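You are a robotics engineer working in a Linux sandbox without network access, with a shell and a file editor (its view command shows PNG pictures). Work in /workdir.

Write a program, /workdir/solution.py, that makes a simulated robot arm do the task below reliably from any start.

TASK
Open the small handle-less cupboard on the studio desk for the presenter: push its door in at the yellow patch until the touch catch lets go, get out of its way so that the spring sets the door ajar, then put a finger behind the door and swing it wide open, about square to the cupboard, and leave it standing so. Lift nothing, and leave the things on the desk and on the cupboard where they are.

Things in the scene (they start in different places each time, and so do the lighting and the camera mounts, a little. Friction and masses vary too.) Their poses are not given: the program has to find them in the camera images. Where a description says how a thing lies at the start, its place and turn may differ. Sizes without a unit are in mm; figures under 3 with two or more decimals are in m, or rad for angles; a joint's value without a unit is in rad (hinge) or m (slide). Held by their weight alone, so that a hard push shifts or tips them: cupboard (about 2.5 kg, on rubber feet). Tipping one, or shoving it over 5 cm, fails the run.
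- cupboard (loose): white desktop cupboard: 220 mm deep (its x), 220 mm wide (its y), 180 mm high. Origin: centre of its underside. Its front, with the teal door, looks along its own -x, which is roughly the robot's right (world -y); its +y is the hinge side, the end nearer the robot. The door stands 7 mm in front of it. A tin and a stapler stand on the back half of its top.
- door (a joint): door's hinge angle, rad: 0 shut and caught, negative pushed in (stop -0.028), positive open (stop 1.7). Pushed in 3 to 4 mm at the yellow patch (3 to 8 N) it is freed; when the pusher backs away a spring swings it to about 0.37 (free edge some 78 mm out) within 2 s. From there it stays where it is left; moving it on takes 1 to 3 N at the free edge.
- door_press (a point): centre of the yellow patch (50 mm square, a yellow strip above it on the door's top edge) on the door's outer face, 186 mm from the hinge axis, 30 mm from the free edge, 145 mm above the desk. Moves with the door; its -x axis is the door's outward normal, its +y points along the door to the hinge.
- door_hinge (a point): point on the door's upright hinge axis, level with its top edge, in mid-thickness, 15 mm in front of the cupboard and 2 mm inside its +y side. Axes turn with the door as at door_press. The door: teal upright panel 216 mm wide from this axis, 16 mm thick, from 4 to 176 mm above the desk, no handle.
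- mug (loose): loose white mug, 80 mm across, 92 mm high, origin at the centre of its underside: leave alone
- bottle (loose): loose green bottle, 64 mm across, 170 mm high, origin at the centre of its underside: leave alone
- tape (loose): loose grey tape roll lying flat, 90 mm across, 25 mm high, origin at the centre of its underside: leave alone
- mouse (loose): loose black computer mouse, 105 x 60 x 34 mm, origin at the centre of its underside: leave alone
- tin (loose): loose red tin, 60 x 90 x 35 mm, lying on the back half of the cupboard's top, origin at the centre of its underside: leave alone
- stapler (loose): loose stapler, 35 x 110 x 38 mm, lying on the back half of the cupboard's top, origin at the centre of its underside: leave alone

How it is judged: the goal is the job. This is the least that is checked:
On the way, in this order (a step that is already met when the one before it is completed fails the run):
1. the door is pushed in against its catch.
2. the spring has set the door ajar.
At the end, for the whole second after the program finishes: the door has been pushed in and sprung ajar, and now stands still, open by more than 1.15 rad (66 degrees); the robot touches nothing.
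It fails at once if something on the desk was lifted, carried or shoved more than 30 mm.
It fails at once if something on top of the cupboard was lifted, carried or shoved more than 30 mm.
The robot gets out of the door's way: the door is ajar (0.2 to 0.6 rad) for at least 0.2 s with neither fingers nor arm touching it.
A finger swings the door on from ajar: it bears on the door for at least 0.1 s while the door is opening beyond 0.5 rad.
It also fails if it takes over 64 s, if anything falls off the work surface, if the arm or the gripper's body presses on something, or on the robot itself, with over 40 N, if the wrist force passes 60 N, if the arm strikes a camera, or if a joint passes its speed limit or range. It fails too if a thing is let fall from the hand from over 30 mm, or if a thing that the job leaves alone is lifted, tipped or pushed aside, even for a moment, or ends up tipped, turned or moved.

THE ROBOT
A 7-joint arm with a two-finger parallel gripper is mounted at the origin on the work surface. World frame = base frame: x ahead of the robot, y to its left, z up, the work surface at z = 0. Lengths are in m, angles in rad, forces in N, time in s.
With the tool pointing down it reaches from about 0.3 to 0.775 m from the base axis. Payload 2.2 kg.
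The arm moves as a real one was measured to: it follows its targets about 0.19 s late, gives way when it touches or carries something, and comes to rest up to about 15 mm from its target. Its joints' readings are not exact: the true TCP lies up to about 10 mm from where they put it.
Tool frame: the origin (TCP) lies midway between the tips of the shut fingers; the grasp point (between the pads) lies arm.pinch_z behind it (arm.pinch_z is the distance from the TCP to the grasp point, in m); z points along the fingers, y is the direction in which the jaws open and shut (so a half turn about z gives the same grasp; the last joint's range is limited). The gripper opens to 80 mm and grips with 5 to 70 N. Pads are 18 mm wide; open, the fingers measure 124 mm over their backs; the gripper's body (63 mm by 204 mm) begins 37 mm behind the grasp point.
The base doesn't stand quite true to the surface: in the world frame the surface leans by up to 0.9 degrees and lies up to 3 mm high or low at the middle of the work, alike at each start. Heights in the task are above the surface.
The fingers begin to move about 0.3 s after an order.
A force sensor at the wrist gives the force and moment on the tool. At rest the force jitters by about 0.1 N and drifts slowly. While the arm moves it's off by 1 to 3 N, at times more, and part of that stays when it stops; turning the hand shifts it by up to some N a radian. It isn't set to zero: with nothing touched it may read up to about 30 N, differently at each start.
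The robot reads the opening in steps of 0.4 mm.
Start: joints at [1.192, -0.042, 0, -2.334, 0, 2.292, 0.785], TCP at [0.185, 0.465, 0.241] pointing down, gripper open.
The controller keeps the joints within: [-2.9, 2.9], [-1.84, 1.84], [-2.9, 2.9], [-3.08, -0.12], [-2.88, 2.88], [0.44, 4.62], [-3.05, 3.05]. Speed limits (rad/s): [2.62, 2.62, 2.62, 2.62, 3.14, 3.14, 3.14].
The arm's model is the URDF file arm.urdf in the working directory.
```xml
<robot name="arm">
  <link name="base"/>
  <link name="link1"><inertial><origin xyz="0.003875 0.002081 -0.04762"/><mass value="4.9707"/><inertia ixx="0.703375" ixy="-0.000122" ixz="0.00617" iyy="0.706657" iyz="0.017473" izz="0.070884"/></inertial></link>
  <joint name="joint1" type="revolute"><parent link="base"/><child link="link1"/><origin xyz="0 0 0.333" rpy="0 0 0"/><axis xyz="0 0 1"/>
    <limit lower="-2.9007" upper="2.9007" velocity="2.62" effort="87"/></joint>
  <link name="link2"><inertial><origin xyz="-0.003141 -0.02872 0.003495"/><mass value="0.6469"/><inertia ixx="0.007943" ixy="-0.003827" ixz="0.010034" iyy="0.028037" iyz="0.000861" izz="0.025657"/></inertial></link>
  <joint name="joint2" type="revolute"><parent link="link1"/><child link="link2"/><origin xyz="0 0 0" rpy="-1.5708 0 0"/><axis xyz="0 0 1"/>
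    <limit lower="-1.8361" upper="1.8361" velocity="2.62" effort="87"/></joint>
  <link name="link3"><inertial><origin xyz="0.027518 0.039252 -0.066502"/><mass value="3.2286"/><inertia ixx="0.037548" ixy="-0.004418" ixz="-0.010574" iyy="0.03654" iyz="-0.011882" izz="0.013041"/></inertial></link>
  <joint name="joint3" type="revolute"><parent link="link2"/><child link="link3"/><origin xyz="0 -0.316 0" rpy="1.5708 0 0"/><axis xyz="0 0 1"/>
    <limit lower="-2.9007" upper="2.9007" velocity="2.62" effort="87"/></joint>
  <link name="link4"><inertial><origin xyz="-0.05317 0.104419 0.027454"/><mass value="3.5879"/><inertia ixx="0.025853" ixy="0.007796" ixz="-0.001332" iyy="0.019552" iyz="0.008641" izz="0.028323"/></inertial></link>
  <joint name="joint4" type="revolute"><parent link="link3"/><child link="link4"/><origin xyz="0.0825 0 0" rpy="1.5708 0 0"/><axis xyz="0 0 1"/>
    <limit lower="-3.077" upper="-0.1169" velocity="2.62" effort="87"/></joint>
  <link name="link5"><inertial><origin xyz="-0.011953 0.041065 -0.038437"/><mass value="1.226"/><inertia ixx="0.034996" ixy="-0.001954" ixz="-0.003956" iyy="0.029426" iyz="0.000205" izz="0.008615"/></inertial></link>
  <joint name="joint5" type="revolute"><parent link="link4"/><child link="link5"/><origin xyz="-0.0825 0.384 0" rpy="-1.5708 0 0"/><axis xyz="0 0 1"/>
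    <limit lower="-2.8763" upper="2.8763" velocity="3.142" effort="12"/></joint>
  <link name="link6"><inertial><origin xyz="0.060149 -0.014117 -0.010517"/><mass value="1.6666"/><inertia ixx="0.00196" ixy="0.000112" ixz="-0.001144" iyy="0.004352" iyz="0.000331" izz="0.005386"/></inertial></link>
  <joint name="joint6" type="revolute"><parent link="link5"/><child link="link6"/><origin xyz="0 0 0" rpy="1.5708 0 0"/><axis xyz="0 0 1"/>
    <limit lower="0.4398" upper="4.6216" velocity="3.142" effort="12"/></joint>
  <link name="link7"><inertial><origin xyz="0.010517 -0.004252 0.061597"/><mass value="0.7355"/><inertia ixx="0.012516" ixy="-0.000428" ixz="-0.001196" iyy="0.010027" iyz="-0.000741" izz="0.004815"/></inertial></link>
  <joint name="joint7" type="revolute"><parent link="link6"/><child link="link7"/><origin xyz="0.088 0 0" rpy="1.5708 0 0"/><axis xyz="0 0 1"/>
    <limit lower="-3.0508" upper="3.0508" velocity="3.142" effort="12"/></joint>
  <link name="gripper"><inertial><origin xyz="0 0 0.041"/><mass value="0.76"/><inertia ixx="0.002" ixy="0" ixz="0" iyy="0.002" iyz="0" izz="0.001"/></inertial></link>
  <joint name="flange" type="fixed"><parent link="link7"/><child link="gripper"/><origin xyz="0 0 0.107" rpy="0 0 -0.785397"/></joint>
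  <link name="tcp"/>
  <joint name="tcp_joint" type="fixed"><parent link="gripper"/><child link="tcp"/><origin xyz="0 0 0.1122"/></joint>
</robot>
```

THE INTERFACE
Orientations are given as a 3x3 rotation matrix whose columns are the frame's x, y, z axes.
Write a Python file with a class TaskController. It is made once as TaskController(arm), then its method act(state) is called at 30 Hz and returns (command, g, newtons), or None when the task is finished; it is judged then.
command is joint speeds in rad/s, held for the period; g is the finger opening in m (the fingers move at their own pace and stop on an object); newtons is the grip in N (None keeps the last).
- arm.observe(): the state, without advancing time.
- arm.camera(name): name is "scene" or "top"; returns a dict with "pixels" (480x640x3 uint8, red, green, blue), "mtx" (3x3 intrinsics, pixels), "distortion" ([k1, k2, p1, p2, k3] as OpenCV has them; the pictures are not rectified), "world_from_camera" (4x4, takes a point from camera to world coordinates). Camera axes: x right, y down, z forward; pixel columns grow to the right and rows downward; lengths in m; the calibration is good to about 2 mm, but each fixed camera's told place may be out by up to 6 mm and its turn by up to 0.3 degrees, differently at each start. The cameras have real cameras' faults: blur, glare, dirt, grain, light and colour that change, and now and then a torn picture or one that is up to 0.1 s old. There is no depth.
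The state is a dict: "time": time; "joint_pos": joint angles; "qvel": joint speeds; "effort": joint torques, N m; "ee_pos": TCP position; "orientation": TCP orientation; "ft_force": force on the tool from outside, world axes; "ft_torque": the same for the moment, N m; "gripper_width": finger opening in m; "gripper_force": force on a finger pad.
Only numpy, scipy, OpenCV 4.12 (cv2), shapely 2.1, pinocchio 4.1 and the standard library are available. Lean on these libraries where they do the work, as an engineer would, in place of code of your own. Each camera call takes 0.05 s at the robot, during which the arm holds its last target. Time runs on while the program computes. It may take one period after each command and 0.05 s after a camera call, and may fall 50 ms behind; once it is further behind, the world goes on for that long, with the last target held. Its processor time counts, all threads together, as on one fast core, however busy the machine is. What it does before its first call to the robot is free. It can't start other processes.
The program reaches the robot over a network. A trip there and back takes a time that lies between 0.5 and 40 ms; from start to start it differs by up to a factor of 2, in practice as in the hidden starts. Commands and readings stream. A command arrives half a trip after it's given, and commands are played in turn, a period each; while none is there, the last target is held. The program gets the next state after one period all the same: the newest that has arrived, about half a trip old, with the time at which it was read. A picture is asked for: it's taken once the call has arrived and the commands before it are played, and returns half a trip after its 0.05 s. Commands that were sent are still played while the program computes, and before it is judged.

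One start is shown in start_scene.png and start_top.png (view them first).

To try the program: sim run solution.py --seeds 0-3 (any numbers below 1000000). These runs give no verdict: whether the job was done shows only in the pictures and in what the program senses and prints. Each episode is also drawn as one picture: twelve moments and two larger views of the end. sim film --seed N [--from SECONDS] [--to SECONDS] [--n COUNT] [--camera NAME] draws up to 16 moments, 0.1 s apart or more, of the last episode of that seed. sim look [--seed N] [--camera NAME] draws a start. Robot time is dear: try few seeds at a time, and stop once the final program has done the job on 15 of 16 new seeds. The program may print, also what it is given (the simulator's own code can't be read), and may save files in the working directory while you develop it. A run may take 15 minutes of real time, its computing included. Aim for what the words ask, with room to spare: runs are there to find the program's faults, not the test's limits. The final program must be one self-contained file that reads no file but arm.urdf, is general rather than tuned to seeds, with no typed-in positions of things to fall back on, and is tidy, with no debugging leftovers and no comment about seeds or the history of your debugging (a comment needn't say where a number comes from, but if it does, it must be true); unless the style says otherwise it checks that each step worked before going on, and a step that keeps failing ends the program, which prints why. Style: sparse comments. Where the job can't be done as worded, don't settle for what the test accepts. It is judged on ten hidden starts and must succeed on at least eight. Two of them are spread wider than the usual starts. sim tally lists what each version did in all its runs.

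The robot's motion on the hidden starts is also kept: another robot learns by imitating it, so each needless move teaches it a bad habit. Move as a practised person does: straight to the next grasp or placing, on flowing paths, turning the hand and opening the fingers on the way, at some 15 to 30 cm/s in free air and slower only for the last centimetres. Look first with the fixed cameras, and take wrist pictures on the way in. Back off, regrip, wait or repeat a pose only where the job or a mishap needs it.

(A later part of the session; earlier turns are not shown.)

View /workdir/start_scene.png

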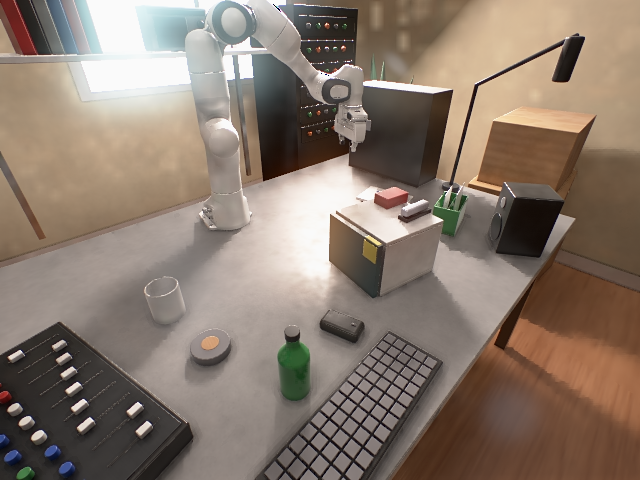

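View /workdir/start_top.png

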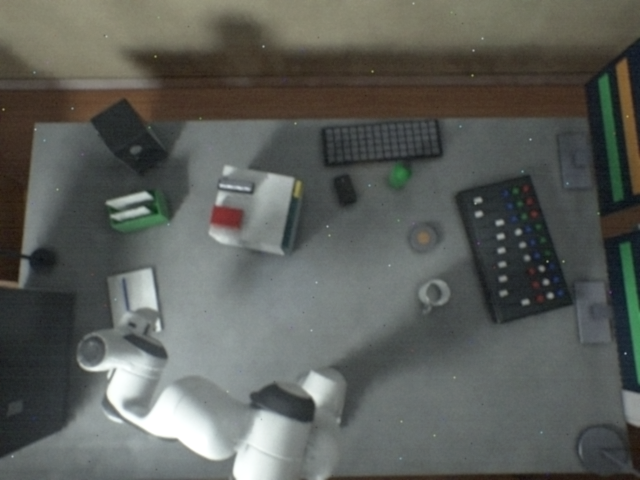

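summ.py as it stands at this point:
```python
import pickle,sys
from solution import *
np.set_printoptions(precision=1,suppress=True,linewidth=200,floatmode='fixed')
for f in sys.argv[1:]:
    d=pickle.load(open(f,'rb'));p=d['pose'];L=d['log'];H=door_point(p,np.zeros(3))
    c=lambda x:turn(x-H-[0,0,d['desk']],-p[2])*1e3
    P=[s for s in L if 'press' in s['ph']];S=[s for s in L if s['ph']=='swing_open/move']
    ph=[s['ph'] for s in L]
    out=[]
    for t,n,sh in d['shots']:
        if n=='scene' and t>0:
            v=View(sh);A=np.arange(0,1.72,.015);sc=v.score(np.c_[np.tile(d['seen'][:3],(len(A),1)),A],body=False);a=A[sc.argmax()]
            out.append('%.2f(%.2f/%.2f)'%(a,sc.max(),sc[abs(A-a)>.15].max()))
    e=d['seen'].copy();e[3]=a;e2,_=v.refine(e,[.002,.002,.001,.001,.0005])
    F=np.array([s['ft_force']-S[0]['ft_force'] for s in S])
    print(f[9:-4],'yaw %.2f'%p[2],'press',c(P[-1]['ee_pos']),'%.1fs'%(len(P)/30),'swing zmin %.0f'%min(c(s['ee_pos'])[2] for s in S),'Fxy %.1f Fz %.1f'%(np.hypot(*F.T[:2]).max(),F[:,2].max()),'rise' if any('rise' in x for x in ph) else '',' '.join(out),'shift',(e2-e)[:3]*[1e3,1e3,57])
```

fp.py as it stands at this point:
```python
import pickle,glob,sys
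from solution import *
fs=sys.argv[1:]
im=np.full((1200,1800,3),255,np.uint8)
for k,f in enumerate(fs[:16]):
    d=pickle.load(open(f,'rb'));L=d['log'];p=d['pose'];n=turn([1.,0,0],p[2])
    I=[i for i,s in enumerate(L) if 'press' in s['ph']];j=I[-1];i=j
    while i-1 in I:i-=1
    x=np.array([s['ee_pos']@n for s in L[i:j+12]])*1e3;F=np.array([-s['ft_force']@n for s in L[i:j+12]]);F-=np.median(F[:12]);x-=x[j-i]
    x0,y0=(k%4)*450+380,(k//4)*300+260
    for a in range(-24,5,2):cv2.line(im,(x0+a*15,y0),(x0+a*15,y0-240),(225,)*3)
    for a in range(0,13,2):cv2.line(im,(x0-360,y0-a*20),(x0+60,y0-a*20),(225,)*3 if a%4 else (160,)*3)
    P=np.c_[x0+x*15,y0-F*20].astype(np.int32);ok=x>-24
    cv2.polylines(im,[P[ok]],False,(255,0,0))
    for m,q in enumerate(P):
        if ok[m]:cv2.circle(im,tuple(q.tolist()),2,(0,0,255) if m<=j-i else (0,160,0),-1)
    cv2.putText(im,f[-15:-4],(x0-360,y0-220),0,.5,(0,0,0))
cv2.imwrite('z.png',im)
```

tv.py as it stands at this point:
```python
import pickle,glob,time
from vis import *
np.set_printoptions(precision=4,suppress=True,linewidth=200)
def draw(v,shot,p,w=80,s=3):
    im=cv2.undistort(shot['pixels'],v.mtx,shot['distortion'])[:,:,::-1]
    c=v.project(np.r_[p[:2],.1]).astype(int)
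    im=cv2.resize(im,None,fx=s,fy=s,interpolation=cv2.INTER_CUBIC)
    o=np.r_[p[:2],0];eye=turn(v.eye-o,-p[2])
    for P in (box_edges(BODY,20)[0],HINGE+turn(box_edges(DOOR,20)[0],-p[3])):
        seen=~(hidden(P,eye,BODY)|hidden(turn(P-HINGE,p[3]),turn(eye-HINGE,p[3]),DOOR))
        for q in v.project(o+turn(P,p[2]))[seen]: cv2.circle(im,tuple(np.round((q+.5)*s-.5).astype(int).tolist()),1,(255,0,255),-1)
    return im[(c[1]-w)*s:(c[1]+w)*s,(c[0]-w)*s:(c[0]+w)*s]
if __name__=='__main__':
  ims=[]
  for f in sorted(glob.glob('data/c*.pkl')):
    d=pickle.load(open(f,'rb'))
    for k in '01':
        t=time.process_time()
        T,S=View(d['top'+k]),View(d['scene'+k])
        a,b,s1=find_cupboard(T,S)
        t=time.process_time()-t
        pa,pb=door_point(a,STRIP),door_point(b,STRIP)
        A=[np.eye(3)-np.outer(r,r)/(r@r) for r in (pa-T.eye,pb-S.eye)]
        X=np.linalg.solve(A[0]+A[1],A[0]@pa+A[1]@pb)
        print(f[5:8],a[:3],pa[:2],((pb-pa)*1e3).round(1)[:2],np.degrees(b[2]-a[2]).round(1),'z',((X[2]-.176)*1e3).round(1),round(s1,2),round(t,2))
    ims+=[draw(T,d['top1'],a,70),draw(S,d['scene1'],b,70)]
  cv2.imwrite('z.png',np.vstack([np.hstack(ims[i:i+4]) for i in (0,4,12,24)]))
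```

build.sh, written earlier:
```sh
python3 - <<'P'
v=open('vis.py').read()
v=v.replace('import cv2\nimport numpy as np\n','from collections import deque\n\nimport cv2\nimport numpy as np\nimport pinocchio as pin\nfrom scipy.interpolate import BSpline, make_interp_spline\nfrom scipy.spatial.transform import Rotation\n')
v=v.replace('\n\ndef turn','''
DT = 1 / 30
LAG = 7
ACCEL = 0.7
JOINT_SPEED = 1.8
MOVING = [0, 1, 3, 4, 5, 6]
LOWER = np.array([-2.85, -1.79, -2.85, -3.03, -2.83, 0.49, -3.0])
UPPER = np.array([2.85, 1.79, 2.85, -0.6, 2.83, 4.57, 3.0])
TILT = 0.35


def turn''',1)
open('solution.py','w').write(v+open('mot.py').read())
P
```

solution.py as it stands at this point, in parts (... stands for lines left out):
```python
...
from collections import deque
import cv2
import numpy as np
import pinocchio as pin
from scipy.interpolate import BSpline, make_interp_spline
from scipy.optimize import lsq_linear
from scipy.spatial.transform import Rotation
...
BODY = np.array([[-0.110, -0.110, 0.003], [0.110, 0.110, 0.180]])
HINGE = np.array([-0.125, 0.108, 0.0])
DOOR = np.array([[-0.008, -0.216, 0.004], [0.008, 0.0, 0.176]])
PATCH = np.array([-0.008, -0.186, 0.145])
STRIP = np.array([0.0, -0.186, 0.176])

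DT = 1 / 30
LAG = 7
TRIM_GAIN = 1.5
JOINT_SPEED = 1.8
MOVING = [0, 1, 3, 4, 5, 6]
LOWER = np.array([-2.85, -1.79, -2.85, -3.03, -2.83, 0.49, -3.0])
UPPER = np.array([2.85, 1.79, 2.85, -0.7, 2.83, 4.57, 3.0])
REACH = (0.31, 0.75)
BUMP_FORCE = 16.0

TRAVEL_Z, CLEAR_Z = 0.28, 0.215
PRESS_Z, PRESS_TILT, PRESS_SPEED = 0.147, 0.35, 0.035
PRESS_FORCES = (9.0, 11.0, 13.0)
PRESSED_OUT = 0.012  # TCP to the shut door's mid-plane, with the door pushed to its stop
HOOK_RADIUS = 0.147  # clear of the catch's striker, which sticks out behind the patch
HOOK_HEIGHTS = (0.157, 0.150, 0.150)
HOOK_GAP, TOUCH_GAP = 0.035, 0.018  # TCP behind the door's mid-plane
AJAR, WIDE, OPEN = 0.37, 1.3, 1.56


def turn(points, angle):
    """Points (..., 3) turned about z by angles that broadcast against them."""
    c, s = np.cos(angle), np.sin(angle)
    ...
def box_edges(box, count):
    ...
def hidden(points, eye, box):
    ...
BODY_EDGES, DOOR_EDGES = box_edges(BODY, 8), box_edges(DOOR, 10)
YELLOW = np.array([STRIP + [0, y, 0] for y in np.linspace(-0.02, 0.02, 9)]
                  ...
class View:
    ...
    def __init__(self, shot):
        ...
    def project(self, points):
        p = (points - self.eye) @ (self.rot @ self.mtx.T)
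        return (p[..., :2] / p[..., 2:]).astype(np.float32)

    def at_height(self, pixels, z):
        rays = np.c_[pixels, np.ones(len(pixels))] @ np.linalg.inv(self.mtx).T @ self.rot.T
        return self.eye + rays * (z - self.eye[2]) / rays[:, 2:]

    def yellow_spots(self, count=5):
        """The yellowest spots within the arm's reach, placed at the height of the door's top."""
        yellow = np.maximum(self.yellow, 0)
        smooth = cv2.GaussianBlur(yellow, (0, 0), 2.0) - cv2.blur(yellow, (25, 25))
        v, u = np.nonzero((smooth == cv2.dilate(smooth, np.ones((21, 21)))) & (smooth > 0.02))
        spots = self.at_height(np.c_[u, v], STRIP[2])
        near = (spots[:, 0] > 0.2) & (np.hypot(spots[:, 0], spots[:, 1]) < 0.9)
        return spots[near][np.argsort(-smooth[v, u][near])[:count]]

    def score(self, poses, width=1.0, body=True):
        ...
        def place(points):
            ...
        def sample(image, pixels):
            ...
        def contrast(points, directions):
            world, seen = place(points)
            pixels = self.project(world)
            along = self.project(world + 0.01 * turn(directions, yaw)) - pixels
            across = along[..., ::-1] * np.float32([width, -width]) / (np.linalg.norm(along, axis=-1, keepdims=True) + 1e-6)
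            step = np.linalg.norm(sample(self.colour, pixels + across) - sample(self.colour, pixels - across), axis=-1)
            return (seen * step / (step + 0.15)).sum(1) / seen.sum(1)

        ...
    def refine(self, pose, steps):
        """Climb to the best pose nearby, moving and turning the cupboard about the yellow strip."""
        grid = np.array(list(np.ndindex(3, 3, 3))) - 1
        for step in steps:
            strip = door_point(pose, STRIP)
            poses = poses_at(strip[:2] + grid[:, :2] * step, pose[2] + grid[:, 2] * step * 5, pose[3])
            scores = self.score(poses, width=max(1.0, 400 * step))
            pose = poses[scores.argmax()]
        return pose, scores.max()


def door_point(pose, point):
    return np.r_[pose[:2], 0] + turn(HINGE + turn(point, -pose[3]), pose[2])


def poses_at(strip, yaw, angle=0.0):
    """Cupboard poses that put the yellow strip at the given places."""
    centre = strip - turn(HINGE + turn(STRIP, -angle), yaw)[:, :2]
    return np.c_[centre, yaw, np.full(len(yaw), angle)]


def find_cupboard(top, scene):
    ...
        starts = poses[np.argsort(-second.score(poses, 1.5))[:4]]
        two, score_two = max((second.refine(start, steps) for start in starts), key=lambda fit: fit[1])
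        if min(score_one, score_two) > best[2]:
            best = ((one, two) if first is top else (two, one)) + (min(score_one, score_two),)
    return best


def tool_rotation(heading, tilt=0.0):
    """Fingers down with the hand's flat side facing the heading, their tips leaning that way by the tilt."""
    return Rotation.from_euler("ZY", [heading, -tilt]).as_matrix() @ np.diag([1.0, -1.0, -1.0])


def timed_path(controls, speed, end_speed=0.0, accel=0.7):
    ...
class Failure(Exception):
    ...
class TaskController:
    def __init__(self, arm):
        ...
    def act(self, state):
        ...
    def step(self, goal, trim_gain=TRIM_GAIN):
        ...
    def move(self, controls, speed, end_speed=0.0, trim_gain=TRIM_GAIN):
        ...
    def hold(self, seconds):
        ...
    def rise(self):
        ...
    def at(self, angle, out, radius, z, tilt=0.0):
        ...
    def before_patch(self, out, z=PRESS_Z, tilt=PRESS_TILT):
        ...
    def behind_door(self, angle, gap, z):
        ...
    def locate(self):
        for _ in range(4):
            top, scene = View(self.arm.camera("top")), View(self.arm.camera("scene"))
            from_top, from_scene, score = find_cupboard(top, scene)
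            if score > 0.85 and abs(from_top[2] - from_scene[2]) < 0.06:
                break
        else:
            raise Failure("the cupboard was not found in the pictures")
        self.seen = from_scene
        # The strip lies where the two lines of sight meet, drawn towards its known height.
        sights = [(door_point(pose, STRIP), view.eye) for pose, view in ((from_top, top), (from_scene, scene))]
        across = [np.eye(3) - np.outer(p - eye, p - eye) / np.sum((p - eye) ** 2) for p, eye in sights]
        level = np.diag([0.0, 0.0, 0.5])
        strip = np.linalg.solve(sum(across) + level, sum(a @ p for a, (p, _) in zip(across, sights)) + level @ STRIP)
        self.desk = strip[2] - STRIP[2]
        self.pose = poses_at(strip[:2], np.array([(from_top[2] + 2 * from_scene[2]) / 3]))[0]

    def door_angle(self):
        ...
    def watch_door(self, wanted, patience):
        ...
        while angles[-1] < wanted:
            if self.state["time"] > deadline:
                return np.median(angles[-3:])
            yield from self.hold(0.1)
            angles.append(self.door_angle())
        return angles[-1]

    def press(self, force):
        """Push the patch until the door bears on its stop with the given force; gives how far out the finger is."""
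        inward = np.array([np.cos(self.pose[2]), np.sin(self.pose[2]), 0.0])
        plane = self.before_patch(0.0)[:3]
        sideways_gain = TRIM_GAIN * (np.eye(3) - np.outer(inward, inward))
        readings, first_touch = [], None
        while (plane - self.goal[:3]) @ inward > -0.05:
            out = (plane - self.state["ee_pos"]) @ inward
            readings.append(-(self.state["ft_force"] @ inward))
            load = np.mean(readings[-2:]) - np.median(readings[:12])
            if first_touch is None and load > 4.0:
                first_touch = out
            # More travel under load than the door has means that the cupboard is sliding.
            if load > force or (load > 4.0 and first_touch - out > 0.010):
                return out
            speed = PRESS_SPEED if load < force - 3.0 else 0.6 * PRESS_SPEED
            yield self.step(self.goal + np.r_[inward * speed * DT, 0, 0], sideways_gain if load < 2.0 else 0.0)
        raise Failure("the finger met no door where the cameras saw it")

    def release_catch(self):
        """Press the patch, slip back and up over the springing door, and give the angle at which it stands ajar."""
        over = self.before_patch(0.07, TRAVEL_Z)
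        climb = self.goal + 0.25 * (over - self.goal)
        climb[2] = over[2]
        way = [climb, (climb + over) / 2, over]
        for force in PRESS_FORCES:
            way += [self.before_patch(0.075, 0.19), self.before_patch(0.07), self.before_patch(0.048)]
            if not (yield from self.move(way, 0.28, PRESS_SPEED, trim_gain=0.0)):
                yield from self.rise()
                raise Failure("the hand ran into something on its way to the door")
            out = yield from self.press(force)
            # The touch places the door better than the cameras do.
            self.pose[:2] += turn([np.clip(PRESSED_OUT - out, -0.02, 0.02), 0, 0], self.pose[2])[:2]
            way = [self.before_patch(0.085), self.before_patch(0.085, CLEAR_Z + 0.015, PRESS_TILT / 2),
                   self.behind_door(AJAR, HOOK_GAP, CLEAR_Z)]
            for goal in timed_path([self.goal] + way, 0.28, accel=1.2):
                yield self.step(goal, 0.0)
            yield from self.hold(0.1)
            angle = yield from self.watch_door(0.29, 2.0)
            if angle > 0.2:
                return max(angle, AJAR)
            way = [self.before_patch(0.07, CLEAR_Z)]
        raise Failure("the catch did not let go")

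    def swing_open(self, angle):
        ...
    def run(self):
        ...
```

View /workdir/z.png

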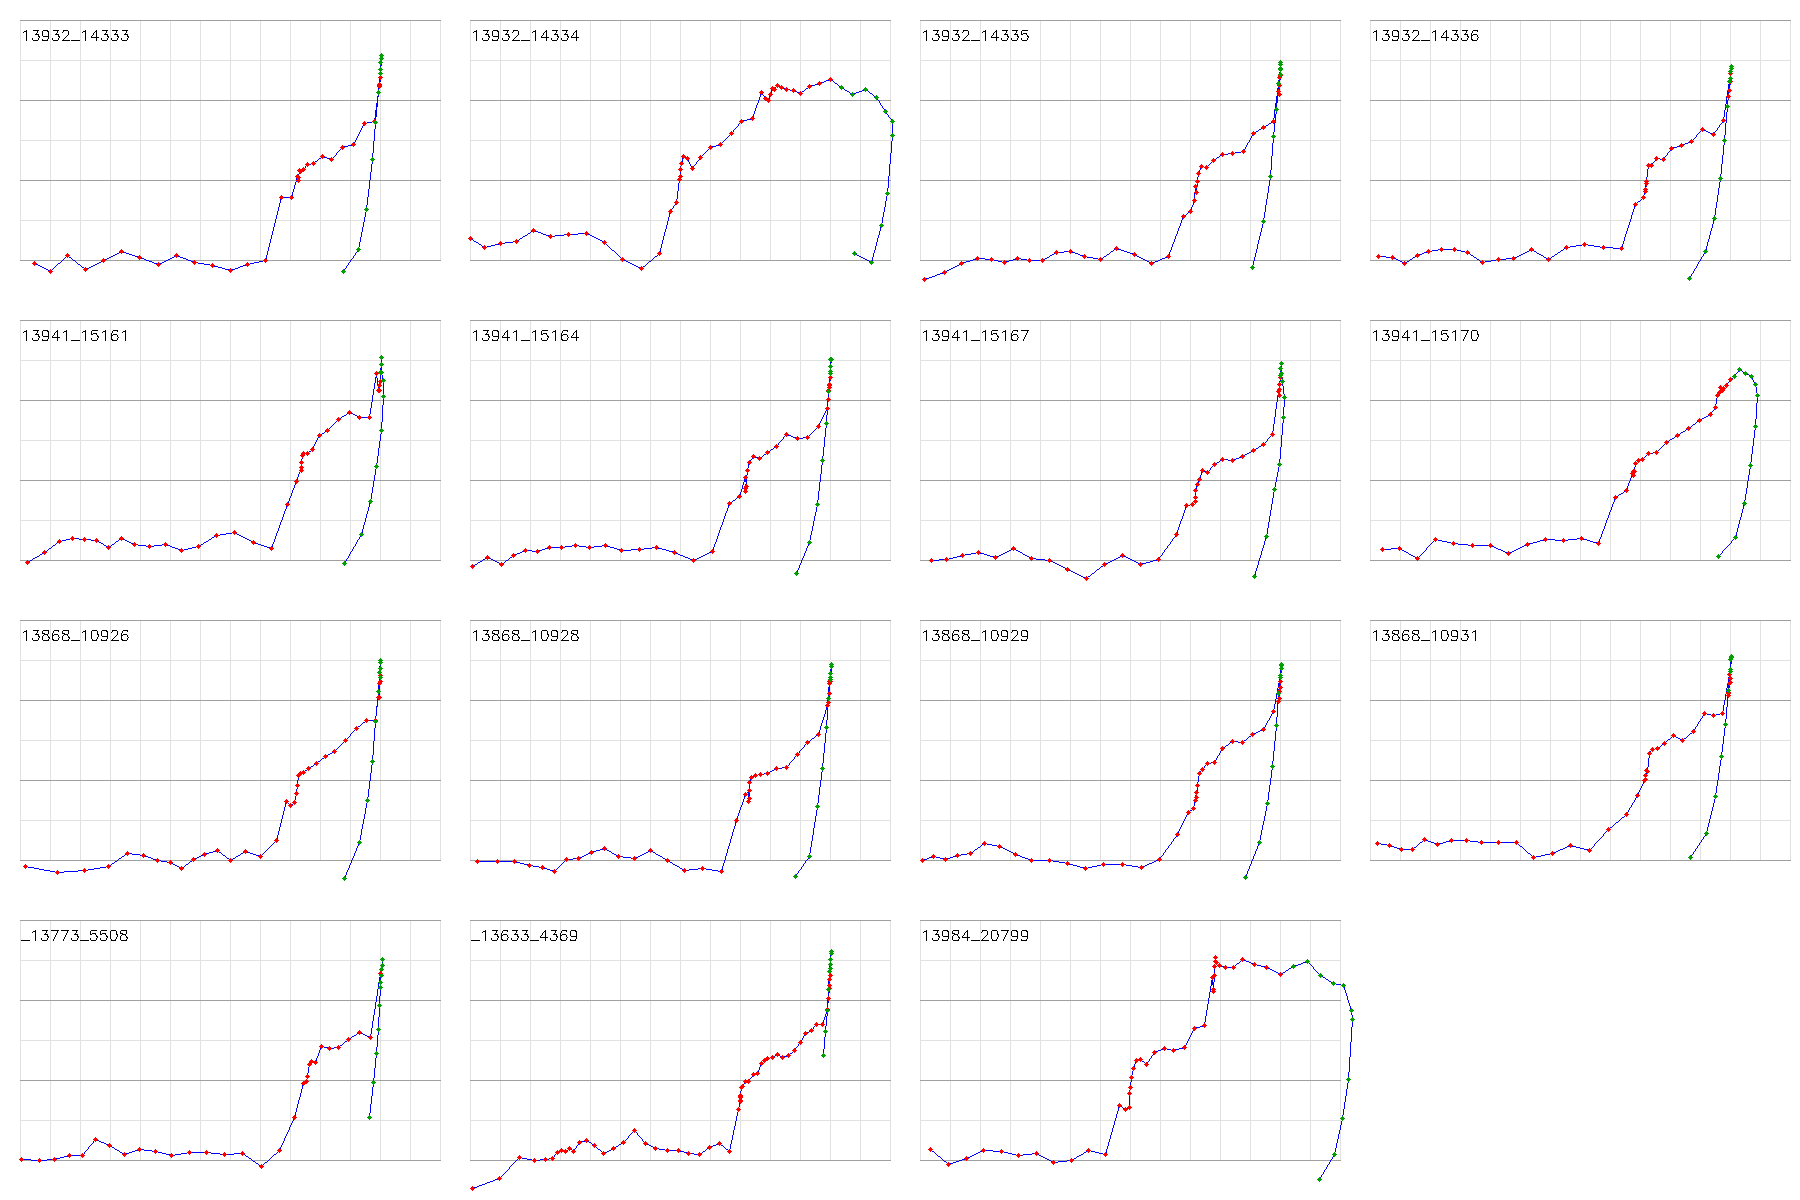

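```bash
cd /workdir; python3 - <<'E'
m=open('solution.py').read()
def R(a,b):
    global m
    assert a in m,a
    m=m.replace(a,b)
R('''PRESS_FORCES = (9.0, 11.0, 13.0)
PRESSED_OUT = 0.012  # TCP to the shut door's mid-plane, with the door pushed to its stop
''','''PRESSES = ((0.0045, 9.0), (0.0065, 11.0), (0.0085, 13.0))  # depth and force limit of each try
TOUCH_FORCE = 3.0
''')
R("HOOK_GAP, TOUCH_GAP = 0.035, 0.018  # TCP behind the door's mid-plane","HOOK_GAP, TOUCH_GAP = 0.035, 0.018  # TCP from the door's mid-plane")
R("LAG = 7\n","LAG = 7  # periods\n")
R("MOVING = [0, 1, 3, 4, 5, 6]\n","MOVING = [0, 1, 3, 4, 5, 6]  # the third joint stays put\n")
a=m.index('    def press(');b=m.index('    def release_catch')
m=m[:a]+'''    def press(self, depth, force_limit):
        """Push the patch in by the depth, without shoving the cupboard; gives how far out the finger touched."""
        inward = np.array([np.cos(self.pose[2]), np.sin(self.pose[2]), 0.0])
        plane = self.before_patch(0.0)[:3]
        sideways_gain = TRIM_GAIN * (np.eye(3) - np.outer(inward, inward))
        readings, touch = [], None
        while (plane - self.goal[:3]) @ inward > -0.05:
            out = (plane - self.state["ee_pos"]) @ inward
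            readings.append(-(self.state["ft_force"] @ inward))
            load = np.mean(readings[-2:]) - np.median(readings[:12])
            if load < TOUCH_FORCE / 2:
                touch = None
            elif touch is None and load > TOUCH_FORCE:
                touch = out
            if touch is not None and (touch - out > depth or load > force_limit):
                return touch
            speed, gain = (PRESS_SPEED, sideways_gain) if touch is None else (0.6 * PRESS_SPEED, 0.0)
            yield self.step(self.goal + np.r_[inward * speed * DT, 0, 0], gain)
        raise Failure("the finger met no door where the cameras saw it")

'''+m[b:]
R('for force in PRESS_FORCES','for depth, force_limit in PRESSES')
R('out = yield from self.press(force)','touch = yield from self.press(depth, force_limit)')
R('PRESSED_OUT - out','TOUCH_GAP - touch')
R('''            across = along[..., ::-1] * np.float32([width, -width]) / (np.linalg.norm(along, axis=-1, keepdims=True) + 1e-6)
''','''            along /= np.linalg.norm(along, axis=-1, keepdims=True) + 1e-6
            across = along[..., ::-1] * np.float32([width, -width])
''')
open('solution.py','w').write(m)
E
rm build.sh; cat solution.py wrap.txt > dev.py; mv data/log* old; sim run dev.py --seeds 102,107,200-205 | grep -v -e printed -e drawn; python3 summ.py data/log*; python3 fp.py data/log*
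```

View /workdir/z.png

```text
seed 102: ran (10.37 s, 0.19 s of it while the program computed)
  peaks (forces smoothed over 0.04 s; joint_speed as a share of its limit): {'wrist_N': 6.97, 'joint_speed': 0.52}
    log_14041_22459.pkl [0.44551069 0.20515102 1.99134201 0.        ] 0.0033584342192341243
seed 107: ran (10.77 s, 0.18 s of it while the program computed)
  peaks (forces smoothed over 0.04 s; joint_speed as a share of its limit): {'wrist_N': 6.89, 'joint_speed': 0.55}
    log_14042_22458.pkl [0.56740683 0.1785514  1.51848316 0.        ] -0.0014649102334254038
seed 200: ran (10.38 s, 0.17 s of it while the program computed)
  peaks (forces smoothed over 0.04 s; joint_speed as a share of its limit): {'wrist_N': 9.06, 'joint_speed': 0.58}
    log_14043_22462.pkl [0.52802837 0.27398458 1.23173048 0.        ] 3.063393441340989e-05
seed 201: ran (10.68 s, 0.17 s of it while the program computed)
  peaks (forces smoothed over 0.04 s; joint_speed as a share of its limit): {'wrist_N': 7.54, 'joint_speed': 0.55}
    log_14043_22463.pkl [0.56569777 0.12505006 1.45950332 0.        ] 0.0013629080472591648
seed 202: ran (11.16 s, 0.21 s of it while the program computed)
  peaks (forces smoothed over 0.04 s; joint_speed as a share of its limit): {'wrist_N': 6.81, 'joint_speed': 0.46}
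    log_14052_23051.pkl [0.53936842 0.10531418 1.90819551 0.        ] -0.000722473206197366
seed 203: ran (10.39 s, 0.18 s of it while the program computed)
  peaks (forces smoothed over 0.04 s; joint_speed as a share of its limit): {'wrist_N': 7.45, 'joint_speed': 0.53}
    log_14052_23061.pkl [0.59043051 0.20890574 1.56412966 0.        ] -0.00504939037667948
seed 204: ran (11.39 s, 0.73 s of it while the program computed)
  peaks (forces smoothed over 0.04 s; joint_speed as a share of its limit): {'wrist_N': 7.62, 'joint_speed': 0.54}
    log_14055_23146.pkl [0.53757005 0.3126853  1.70792267 0.        ] 0.0018785893680584032
seed 205: ran (10.48 s, 0.17 s of it while the program computed)
  peaks (forces smoothed over 0.04 s; joint_speed as a share of its limit): {'wrist_N': 7.04, 'joint_speed': 0.47}
    log_14053_23149.pkl [0.53036545 0.25100712 2.03300868 0.        ] 0.0036785246896075263
8 run
14041_22459 yaw 1.99 press [ -13.7 -188.1  146.4] 1.6s swing zmin 153 Fxy 5.5 Fz 1.0  0.36(1.09/0.62) 1.53(1.03/0.47) shift [-0.8  0.4  0.1]
14042_22458 yaw 1.52 press [ -13.9 -185.8  148.8] 1.7s swing zmin 152 Fxy 6.1 Fz 0.9  0.36(0.78/0.51) 1.53(0.96/0.48) shift [-2.3 -2.6  0.4]
14043_22462 yaw 1.23 press [ -13.7 -185.8  147.7] 1.8s swing zmin 149 Fxy 7.5 Fz 0.0  0.33(0.85/0.22) 1.57(1.02/0.22) shift [-0.1 -0.5  0.1]
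14043_22463 yaw 1.46 press [ -13.7 -186.1  147.2] 1.5s swing zmin 152 Fxy 6.6 Fz 2.2  0.34(0.94/0.35) 1.54(1.08/0.28) shift [ 0.5 -1.8  0.3]
14052_23051 yaw 1.91 press [ -13.7 -187.0  146.9] 1.8s swing zmin 153 Fxy 3.9 Fz 0.5  0.34(0.97/0.48) 1.51(0.93/0.32) shift [-1.7  2.0 -0.1]
14052_23061 yaw 1.56 press [ -13.6 -184.6  149.9] 1.4s swing zmin 152 Fxy 7.5 Fz 1.4  0.36(0.70/0.26) 1.57(0.56/0.20) shift [-1.8 -3.2  0.4]
14053_23149 yaw 2.03 press [ -13.6 -188.4  146.5] 1.6s swing zmin 153 Fxy 3.9 Fz 2.0  0.36(1.07/0.65) 1.56(0.99/0.51) shift [ 5.3 -0.6 -0.6]
14055_23146 yaw 1.71 press [ -13.6 -184.7  149.5] 1.8s swing zmin 152 Fxy 5.9 Fz 1.1  0.38(0.98/0.51) 1.54(0.88/0.33) shift [ 0.8 -2.6 -0.1]
```

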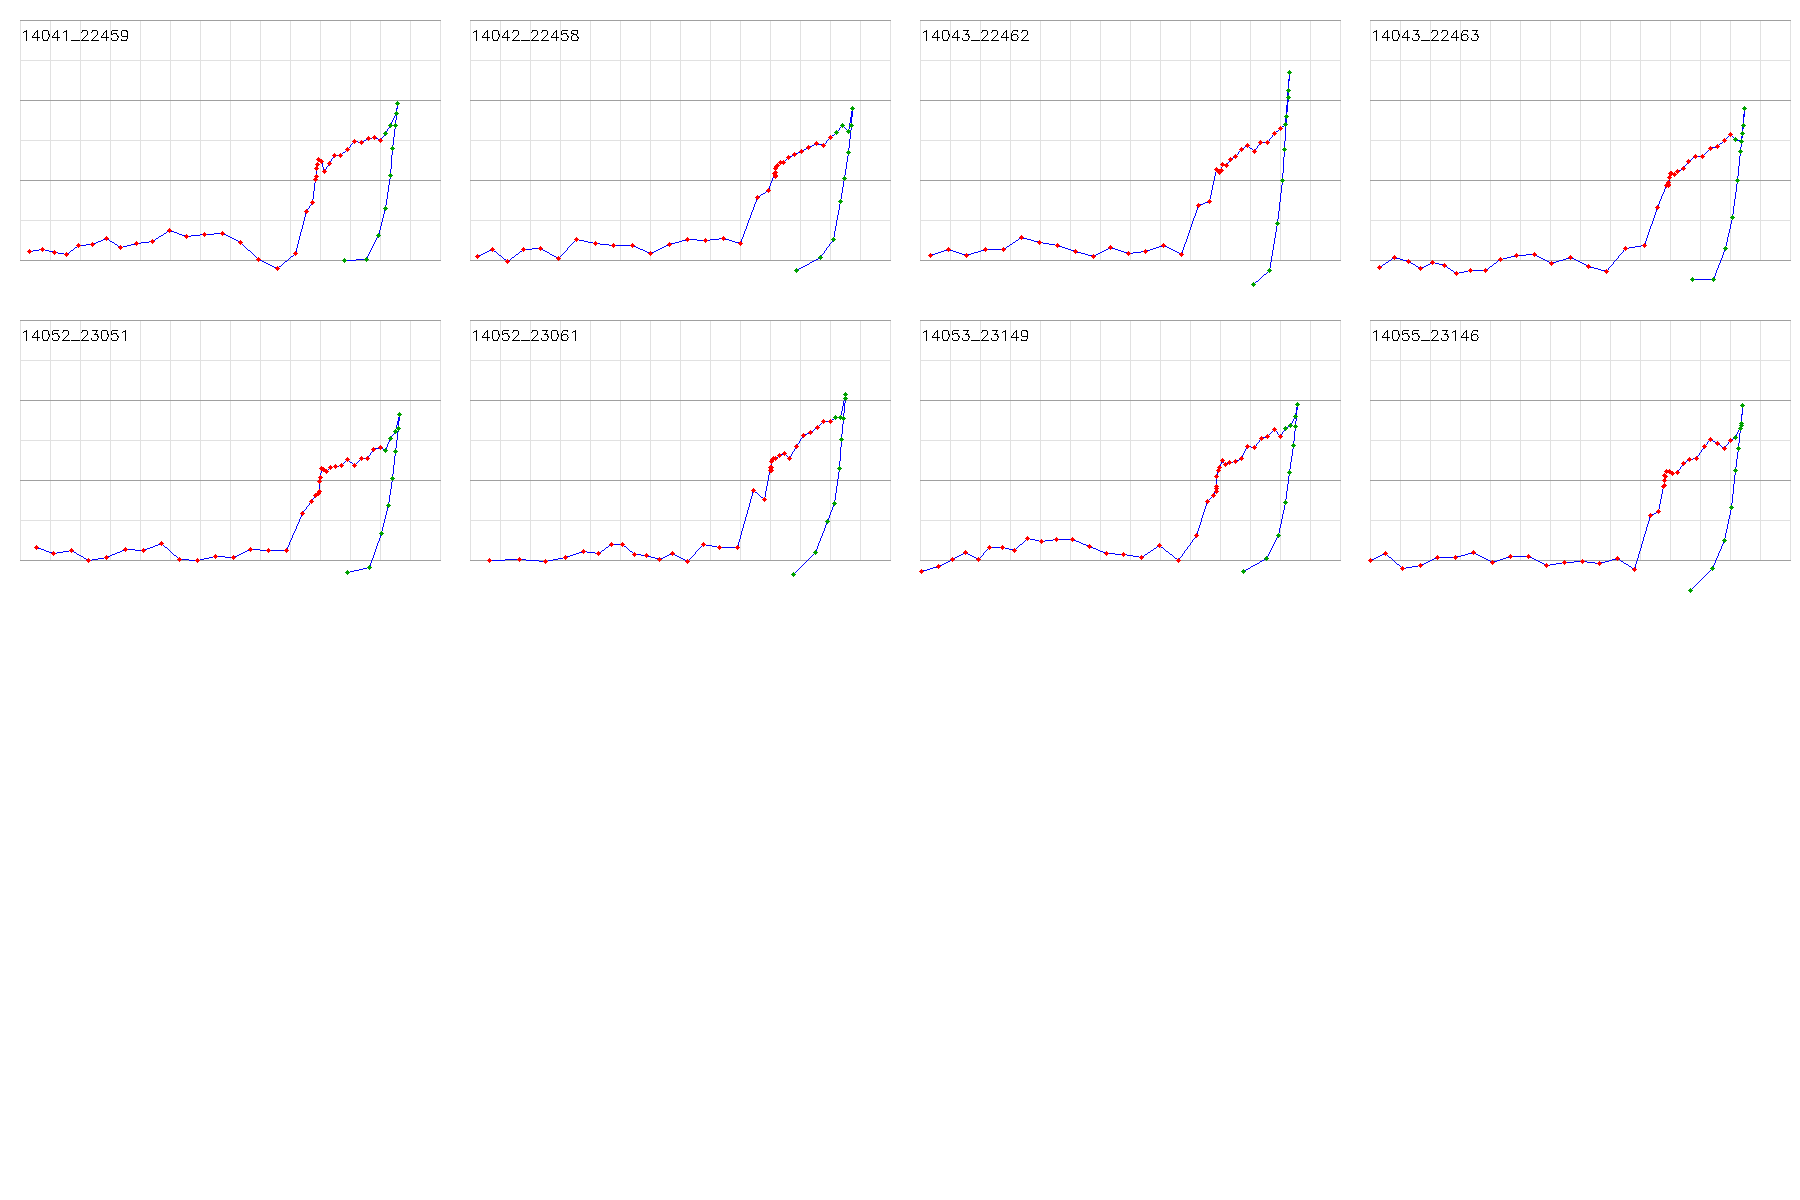

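```bash
cd /workdir; cat > lc.py <<'E'
import pickle,glob
from solution import *
import tv
np.set_printoptions(precision=3,suppress=True)
ims=[]
for f in sorted(glob.glob('data/log*')+glob.glob('old/log_139*')):
    d=pickle.load(open(f,'rb'));S=[s[2] for s in d['shots'] if s[0]==0]
    for t,s in zip(S[::2],S[1::2]):
        T,V=View(t),View(s);a,b,sc=find_cupboard(T,V)
        print(f,a[:3],(b-a)[:3],T.score(a[None]),V.score(b[None]))
        if '23146' in f or '23149' in f: ims.append(np.vstack([tv.draw(T,t,a,65),tv.draw(V,s,b,65)]))
cv2.imwrite('z.png',np.hstack(ims))
E
python3 lc.py
```

View /workdir/z.png

```text
data/log_14041_22459.pkl [0.449 0.216 1.995] [-0.015 -0.003 -0.005] [1.251] [1.745]
data/log_14042_22458.pkl [0.565 0.177 1.518] [0.006 0.001 0.   ] [1.355] [1.358]
data/log_14043_22462.pkl [0.526 0.271 1.227] [0.002 0.004 0.007] [1.381] [1.527]
data/log_14043_22463.pkl [0.567 0.132 1.471] [-0.003  0.    -0.017] [1.258] [1.705]
data/log_14052_23051.pkl [0.541 0.105 1.895] [-0.001 -0.004  0.02 ] [1.366] [1.623]
data/log_14052_23061.pkl [0.589 0.224 1.561] [ 0.007 -0.014  0.005] [1.251] [0.992]
data/log_14053_23149.pkl [0.53  0.259 2.035] [-0.009  0.007 -0.003] [1.329] [1.682]
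data/log_14055_23146.pkl [0.664 0.734 0.247] [-0.005 -0.016  0.   ] [0.508] [1.016]
data/log_14055_23146.pkl [0.662 0.722 0.319] [-0.004 -0.005 -0.068] [0.526] [1.017]
data/log_14055_23146.pkl [0.66  0.723 0.312] [-0.001 -0.005 -0.065] [0.515] [1.025]
data/log_14055_23146.pkl [0.541 0.315 1.693] [-0.008  0.     0.022] [0.928] [1.603]
old/log_13932_14333.pkl [0.55  0.21  1.528] [ 0.001  0.016 -0.005] [1.376] [1.576]
old/log_13932_14334.pkl [0.449 0.216 1.995] [-0.015 -0.003 -0.005] [1.251] [1.745]
old/log_13932_14335.pkl [0.557 0.144 1.997] [-0.001 -0.023 -0.005] [1.241] [1.516]
old/log_13932_14336.pkl [0.587 0.092 1.591] [-0.002 -0.002 -0.015] [1.299] [1.586]
old/log_13941_15161.pkl [0.499 0.296 1.733] [ 0.011 -0.006 -0.005] [1.255] [1.628]
old/log_13941_15164.pkl [0.499 0.338 2.04 ] [-0.017  0.001  0.01 ] [1.151] [1.594]
old/log_13941_15167.pkl [0.577 0.063 1.795] [-0.007  0.003  0.002] [1.326] [1.578]
old/log_13941_15170.pkl [0.565 0.177 1.518] [0.006 0.001 0.   ] [1.355] [1.358]
old/log_13984_20799.pkl [0.577 0.063 1.795] [-0.007  0.003  0.002] [1.326] [1.578]
```

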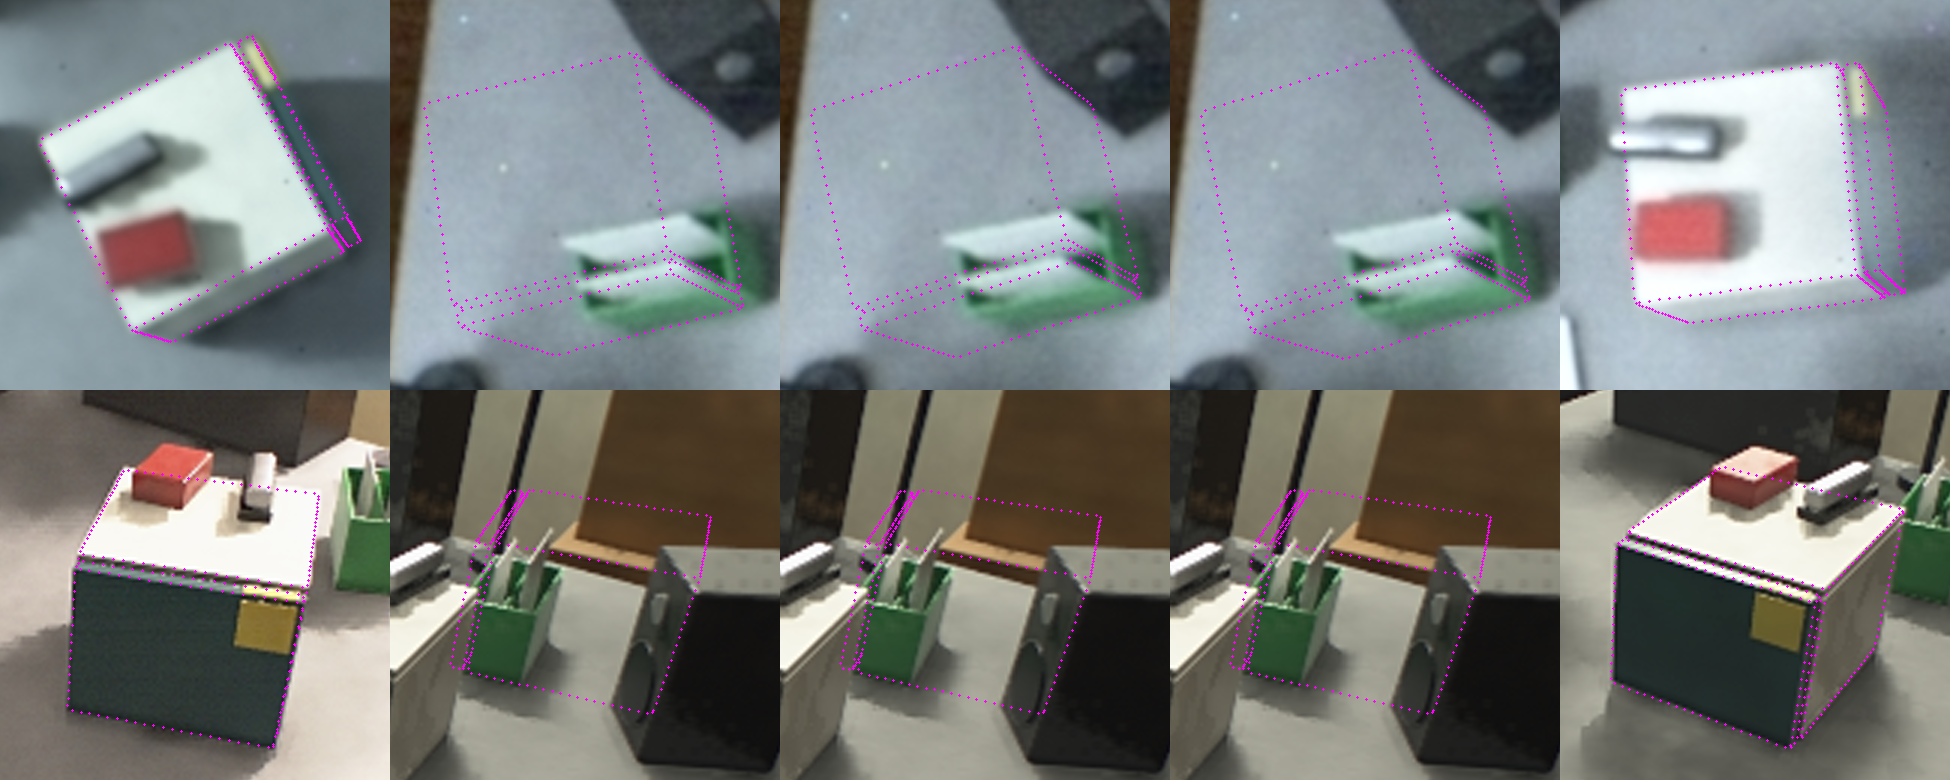

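```bash
cd /workdir; python3 - <<'E'
m=open('solution.py').read()
def R(a,b):
    global m
    assert a in m,a
    m=m.replace(a,b)
R('''    def yellow_spots(self, count=5):
        """The yellowest spots within the arm's reach, placed at the height of the door's top."""''','''    def yellow_spots(self, z, count=6):
        """The yellowest spots within the arm's reach, placed at height z."""''')
R('np.c_[u, v], STRIP[2])','np.c_[u, v], z)')
a=m.index('def poses_at');b=m.index('def tool_rotation')
m=m[:a]+'''def poses_at(places, yaws, mark=STRIP):
    """Poses of the shut cupboard that put a mark on its door at the given places."""
    return np.c_[places - turn(HINGE + mark, yaws)[:, :2], yaws, np.zeros(len(yaws))]


def find_cupboard(top, scene):
    """The shut cupboard's pose as each camera sees it, and the two scores."""
    yaws = np.pi / 2 + np.radians(np.arange(-75, 76, 5))
    shifts = np.array([(x, y, 0, 0) for x, y in np.ndindex(13, 13)]) * 0.005 - [0.03, 0.03, 0, 0]
    fits = []
    for first, second, marks in ((top, scene, [STRIP]), (scene, top, [STRIP, PATCH])):
        guesses = []
        for mark in marks:
            for spot in first.yellow_spots(mark[2]):
                poses = poses_at(spot[:2], yaws, mark)
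                guesses.append(first.refine(poses[first.score(poses, 2.0).argmax()], [0.007, 0.004, 0.002]))
        for pose, score in sorted(guesses, key=lambda fit: -fit[1])[:3]:
            scores = second.score(pose + shifts, 1.5)
            fits.append((score + scores.max(), pose, pose + shifts[np.argsort(-scores)[:3]]))
    if not fits:
        return (None, 0.0), (None, 0.0)
    _, pose, others = max(fits, key=lambda fit: fit[0])
    steps = [0.004, 0.003, 0.002, 0.002, 0.001, 0.001, 0.0005]
    return [max((view.refine(start, steps) for start in [pose, *others]), key=lambda fit: fit[1])
            for view in (top, scene)]


'''+m[b:]
R('grid[:, 2] * step * 5, pose[3])','grid[:, 2] * step * 5)')
R('"""Climb to the best pose nearby, moving and turning the cupboard','"""Climb to the best pose nearby, moving and turning the shut cupboard')
R('''            from_top, from_scene, score = find_cupboard(top, scene)
            if score > 0.85 and abs(from_top[2] - from_scene[2]) < 0.06:''','''            (from_top, top_score), (from_scene, scene_score) = find_cupboard(top, scene)
            if top_score + scene_score > 1.9 and top_score > 0.6 and abs(from_top[2] - from_scene[2]) < 0.07:''')
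open('solution.py','w').write(m)
E
cat > st.py <<'E'
import pickle,glob,time
from solution import *
np.set_printoptions(precision=3,suppress=True)
P=[]
for f in sorted(glob.glob('data/c*')):
    d=pickle.load(open(f,'rb'));P+=[(f,d['top0'],d['scene0'])]
for f in sorted(glob.glob('data/log*')+glob.glob('old/log_139[34]*')):
    d=pickle.load(open(f,'rb'));S=[s[2] for s in d['shots'] if s[0]==0];P+=[(f,t,s) for t,s in zip(S[::2],S[1::2])]
rng=np.random.default_rng(0)
def aug(s,p,k):
    c=View(s).project(door_point(p,STRIP))+rng.normal(0,20,2);y,x=np.mgrid[:480,:640]
    g=k*np.exp(-((x-c[0])**2+(y-c[1])**2)/2/rng.uniform(40,120)**2)[...,None]
    im=s['pixels']*rng.uniform(.85,1.15,3)*rng.uniform(.6,1.15);im=im*(1-g)+255*g+rng.normal(0,5,im.shape)
    return dict(s,pixels=np.clip(im,0,255).astype(np.uint8))
bad=n=0
for f,t,s in P:
    t0=time.process_time();(a,sa),(b,sb)=find_cupboard(View(t),View(s));t0=time.process_time()-t0
    o=''
    for k in ((.55,0),(0,.55),(.4,.4)):
        (a2,s1),(b2,s2)=find_cupboard(View(aug(t,a,k[0])),View(aug(s,b,k[1])))
        ok=s1+s2>1.9 and s1>.6 and abs(a2[2]-b2[2])<.07;e=max(np.linalg.norm(door_point(u,STRIP)-door_point(w,STRIP)) for u,w in((a,a2),(b,b2)))*1e3
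        o+=' | %s %.2f %.2f e%.0f'%('ok' if ok else 'NO',s1,s2,e)
    print(f[-14:-4],a[:3],(b-a)[:3],'%.2f %.2f t%.2f'%(sa,sb,t0),o)
E
OMP_NUM_THREADS=1 python3 st.py
```

```text
ta/c00_894 [0.606 0.091 0.923] [-0.016  0.004 -0.02 ] 1.23 1.26 t0.32  | ok 0.70 1.22 e2 | NO 1.24 0.55 e1 | NO 0.93 0.87 e3
ta/c01_897 [0.421 0.328 2.179] [ 0.004 -0.008 -0.027] 1.34 1.72 t0.32  | ok 0.79 1.70 e2 | ok 1.29 0.94 e3 | ok 0.79 1.15 e3
a/c02_1383 [0.555 0.15  1.723] [-0.011  0.001  0.005] 1.41 1.65 t0.32  | ok 0.62 1.62 e1 | ok 1.41 1.14 e2 | ok 1.01 1.09 e1
a/c03_1386 [0.505 0.331 1.755] [-0.006  0.002 -0.017] 1.22 1.71 t0.33  | ok 0.73 1.70 e3 | ok 1.20 0.97 e2 | NO 0.93 0.94 e2
a/c04_1384 [0.551 0.138 1.728] [-0.001 -0.001  0.01 ] 1.29 1.65 t0.33  | ok 0.99 1.63 e1 | ok 1.30 0.72 e1 | ok 0.90 1.11 e1
a/c05_1385 [0.581 0.195 1.242] [-0.011  0.002  0.   ] 1.32 1.51 t0.29  | NO 0.52 1.43 e2 | ok 1.30 1.01 e0 | NO 0.64 0.88 e1
a/c06_2242 [0.518 0.108 1.805] [-0.003  0.002  0.01 ] 1.36 1.11 t0.33  | ok 0.96 1.09 e1 | ok 1.35 0.64 e1 | NO 1.11 0.75 e1
a/c07_2245 [0.524 0.328 1.533] [-0.009  0.011 -0.003] 1.30 1.47 t0.33  | ok 0.71 1.48 e0 | ok 1.29 0.64 e1 | NO 0.99 0.75 e913
a/c08_2248 [0.506 0.261 1.952] [ 0.006 -0.004 -0.002] 1.31 1.49 t0.33  | ok 0.82 1.45 e2 | ok 1.32 0.96 e1 | ok 0.95 1.08 e1
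a/c09_2251 [0.569 0.103 1.379] [-0.015  0.002  0.005] 1.11 1.52 t0.30  | ok 0.65 1.48 e1 | NO 1.09 0.73 e1 | NO 0.68 0.88 e2
a/c10_3050 [0.468 0.214 2.015] [-0.001  0.006  0.005] 1.29 1.53 t0.33  | ok 0.81 1.49 e1 | ok 1.27 0.96 e2 | ok 0.98 0.95 e2
a/c11_3056 [0.456 0.315 1.947] [ 0.004 -0.008 -0.022] 1.21 1.47 t0.32  | ok 0.93 1.45 e0 | ok 1.19 0.73 e1 | NO 0.92 0.96 e1
a/c12_3053 [0.541 0.076 0.845] [ 0.002 -0.006 -0.028] 1.11 1.72 t0.28  | NO 0.53 1.69 e1 | NO 1.08 0.81 e1 | NO 0.68 0.92 e1
a/c13_3059 [0.602 0.252 1.845] [-0.015 -0.007  0.   ] 1.19 1.56 t0.33  | NO 0.40 1.42 e8 | ok 1.21 0.80 e1 | NO 0.82 1.05 e2
a/c14_3858 [0.523 0.2   1.668] [-0.004 -0.001 -0.01 ] 1.25 1.61 t0.33  | NO 0.54 1.56 e2 | ok 1.25 0.75 e2 | NO 0.74 1.02 e774
a/c15_3861 [0.586 0.213 1.745] [ 0.    -0.005 -0.003] 1.27 1.35 t0.31  | NO 0.60 1.29 e1 | ok 1.28 0.69 e1 | NO 0.82 0.89 e1
4041_22459 [0.449 0.215 1.997] [-0.015 -0.003 -0.008] 1.25 1.74 t0.31  | ok 0.65 1.74 e2 | NO 1.26 0.51 e2 | ok 0.97 1.03 e2
4042_22458 [0.565 0.177 1.519] [ 0.006  0.001 -0.   ] 1.36 1.36 t0.33  | ok 0.63 1.34 e1 | ok 1.34 0.70 e4 | NO 0.94 0.93 e3
4043_22462 [0.526 0.271 1.227] [ 0.003  0.004 -0.002] 1.38 1.53 t0.26  | ok 0.67 1.53 e1 | ok 1.35 0.66 e2 | NO 0.86 1.02 e1
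4043_22463 [0.567 0.132 1.471] [-0.003  0.    -0.017] 1.26 1.71 t0.33  | ok 0.78 1.68 e5 | ok 1.27 0.83 e1 | NO 0.92 0.89 e5
4052_23051 [0.541 0.105 1.895] [-0.001 -0.004  0.02 ] 1.37 1.62 t0.33  | ok 0.72 1.58 e1 | ok 1.37 0.84 e1 | ok 1.06 1.24 e1
4052_23061 [0.589 0.224 1.561] [ 0.007 -0.014  0.008] 1.25 0.99 t0.30  | NO 0.62 0.96 e1 | NO 1.26 0.57 e1 | NO 0.86 0.65 e1
4053_23149 [0.53  0.259 2.035] [-0.008  0.008 -0.005] 1.33 1.68 t0.33  | NO 0.35 1.30 e42 | ok 1.31 0.83 e2 | ok 0.82 1.18 e1
4055_23146 [0.542 0.315 1.691] [-0.009  0.001  0.022] 0.93 1.60 t0.33  | NO 0.48 1.58 e1 | NO 0.94 0.83 e1 | NO 0.59 1.14 e1
4055_23146 [0.542 0.315 1.691] [-0.009  0.001  0.022] 0.92 1.59 t0.33  | ok 0.67 1.57 e2 | NO 1.08 0.64 e879 | NO 0.59 1.02 e1
4055_23146 [0.542 0.314 1.688] [-0.009  0.001  0.022] 0.93 1.60 t0.34  | NO 0.58 1.59 e1 | NO 0.82 0.70 e756 | NO 0.59 1.10 e1
4055_23146 [0.541 0.315 1.691] [-0.008  0.001  0.02 ] 0.93 1.60 t0.34  | NO 0.52 1.57 e3 | NO 0.92 0.72 e1 | NO 0.68 1.02 e1
3932_14333 [0.55  0.21  1.529] [ 0.001  0.016 -0.005] 1.38 1.58 t0.34  | ok 0.64 1.54 e1 | ok 1.38 0.84 e2 | ok 1.00 0.99 e2
3932_14334 [0.449 0.215 1.997] [-0.015 -0.003 -0.008] 1.25 1.74 t0.31  | ok 0.75 1.69 e2 | ok 1.23 0.68 e2 | NO 0.72 1.00 e4
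3932_14335 [0.557 0.144 1.997] [-0.    -0.023 -0.008] 1.24 1.52 t0.30  | NO 0.57 1.40 e7 | ok 1.24 0.89 e2 | NO 0.79 0.88 e2
3932_14336 [0.587 0.092 1.588] [-0.001 -0.001 -0.013] 1.30 1.59 t0.32  | ok 0.78 1.54 e1 | ok 1.29 0.87 e1 | ok 0.90 1.12 e1
3941_15161 [0.499 0.296 1.733] [ 0.011 -0.006 -0.005] 1.26 1.63 t0.33  | ok 0.80 1.63 e2 | ok 1.28 0.87 e1 | NO 0.68 0.87 e1
3941_15164 [0.499 0.338 2.035] [-0.01  -0.005 -0.022] 1.15 1.57 t0.33  | ok 0.73 1.56 e6 | ok 1.15 0.92 e13 | ok 0.72 1.30 e12
3941_15167 [0.577 0.063 1.795] [-0.007  0.003  0.003] 1.33 1.58 t0.33  | NO 1.08 0.71 e719 | ok 1.32 0.74 e0 | NO 0.82 0.98 e1
3941_15170 [0.565 0.177 1.519] [ 0.006  0.001 -0.   ] 1.36 1.36 t0.33  | ok 0.84 1.33 e4 | ok 1.32 0.79 e3 | ok 0.86 1.13 e1
```

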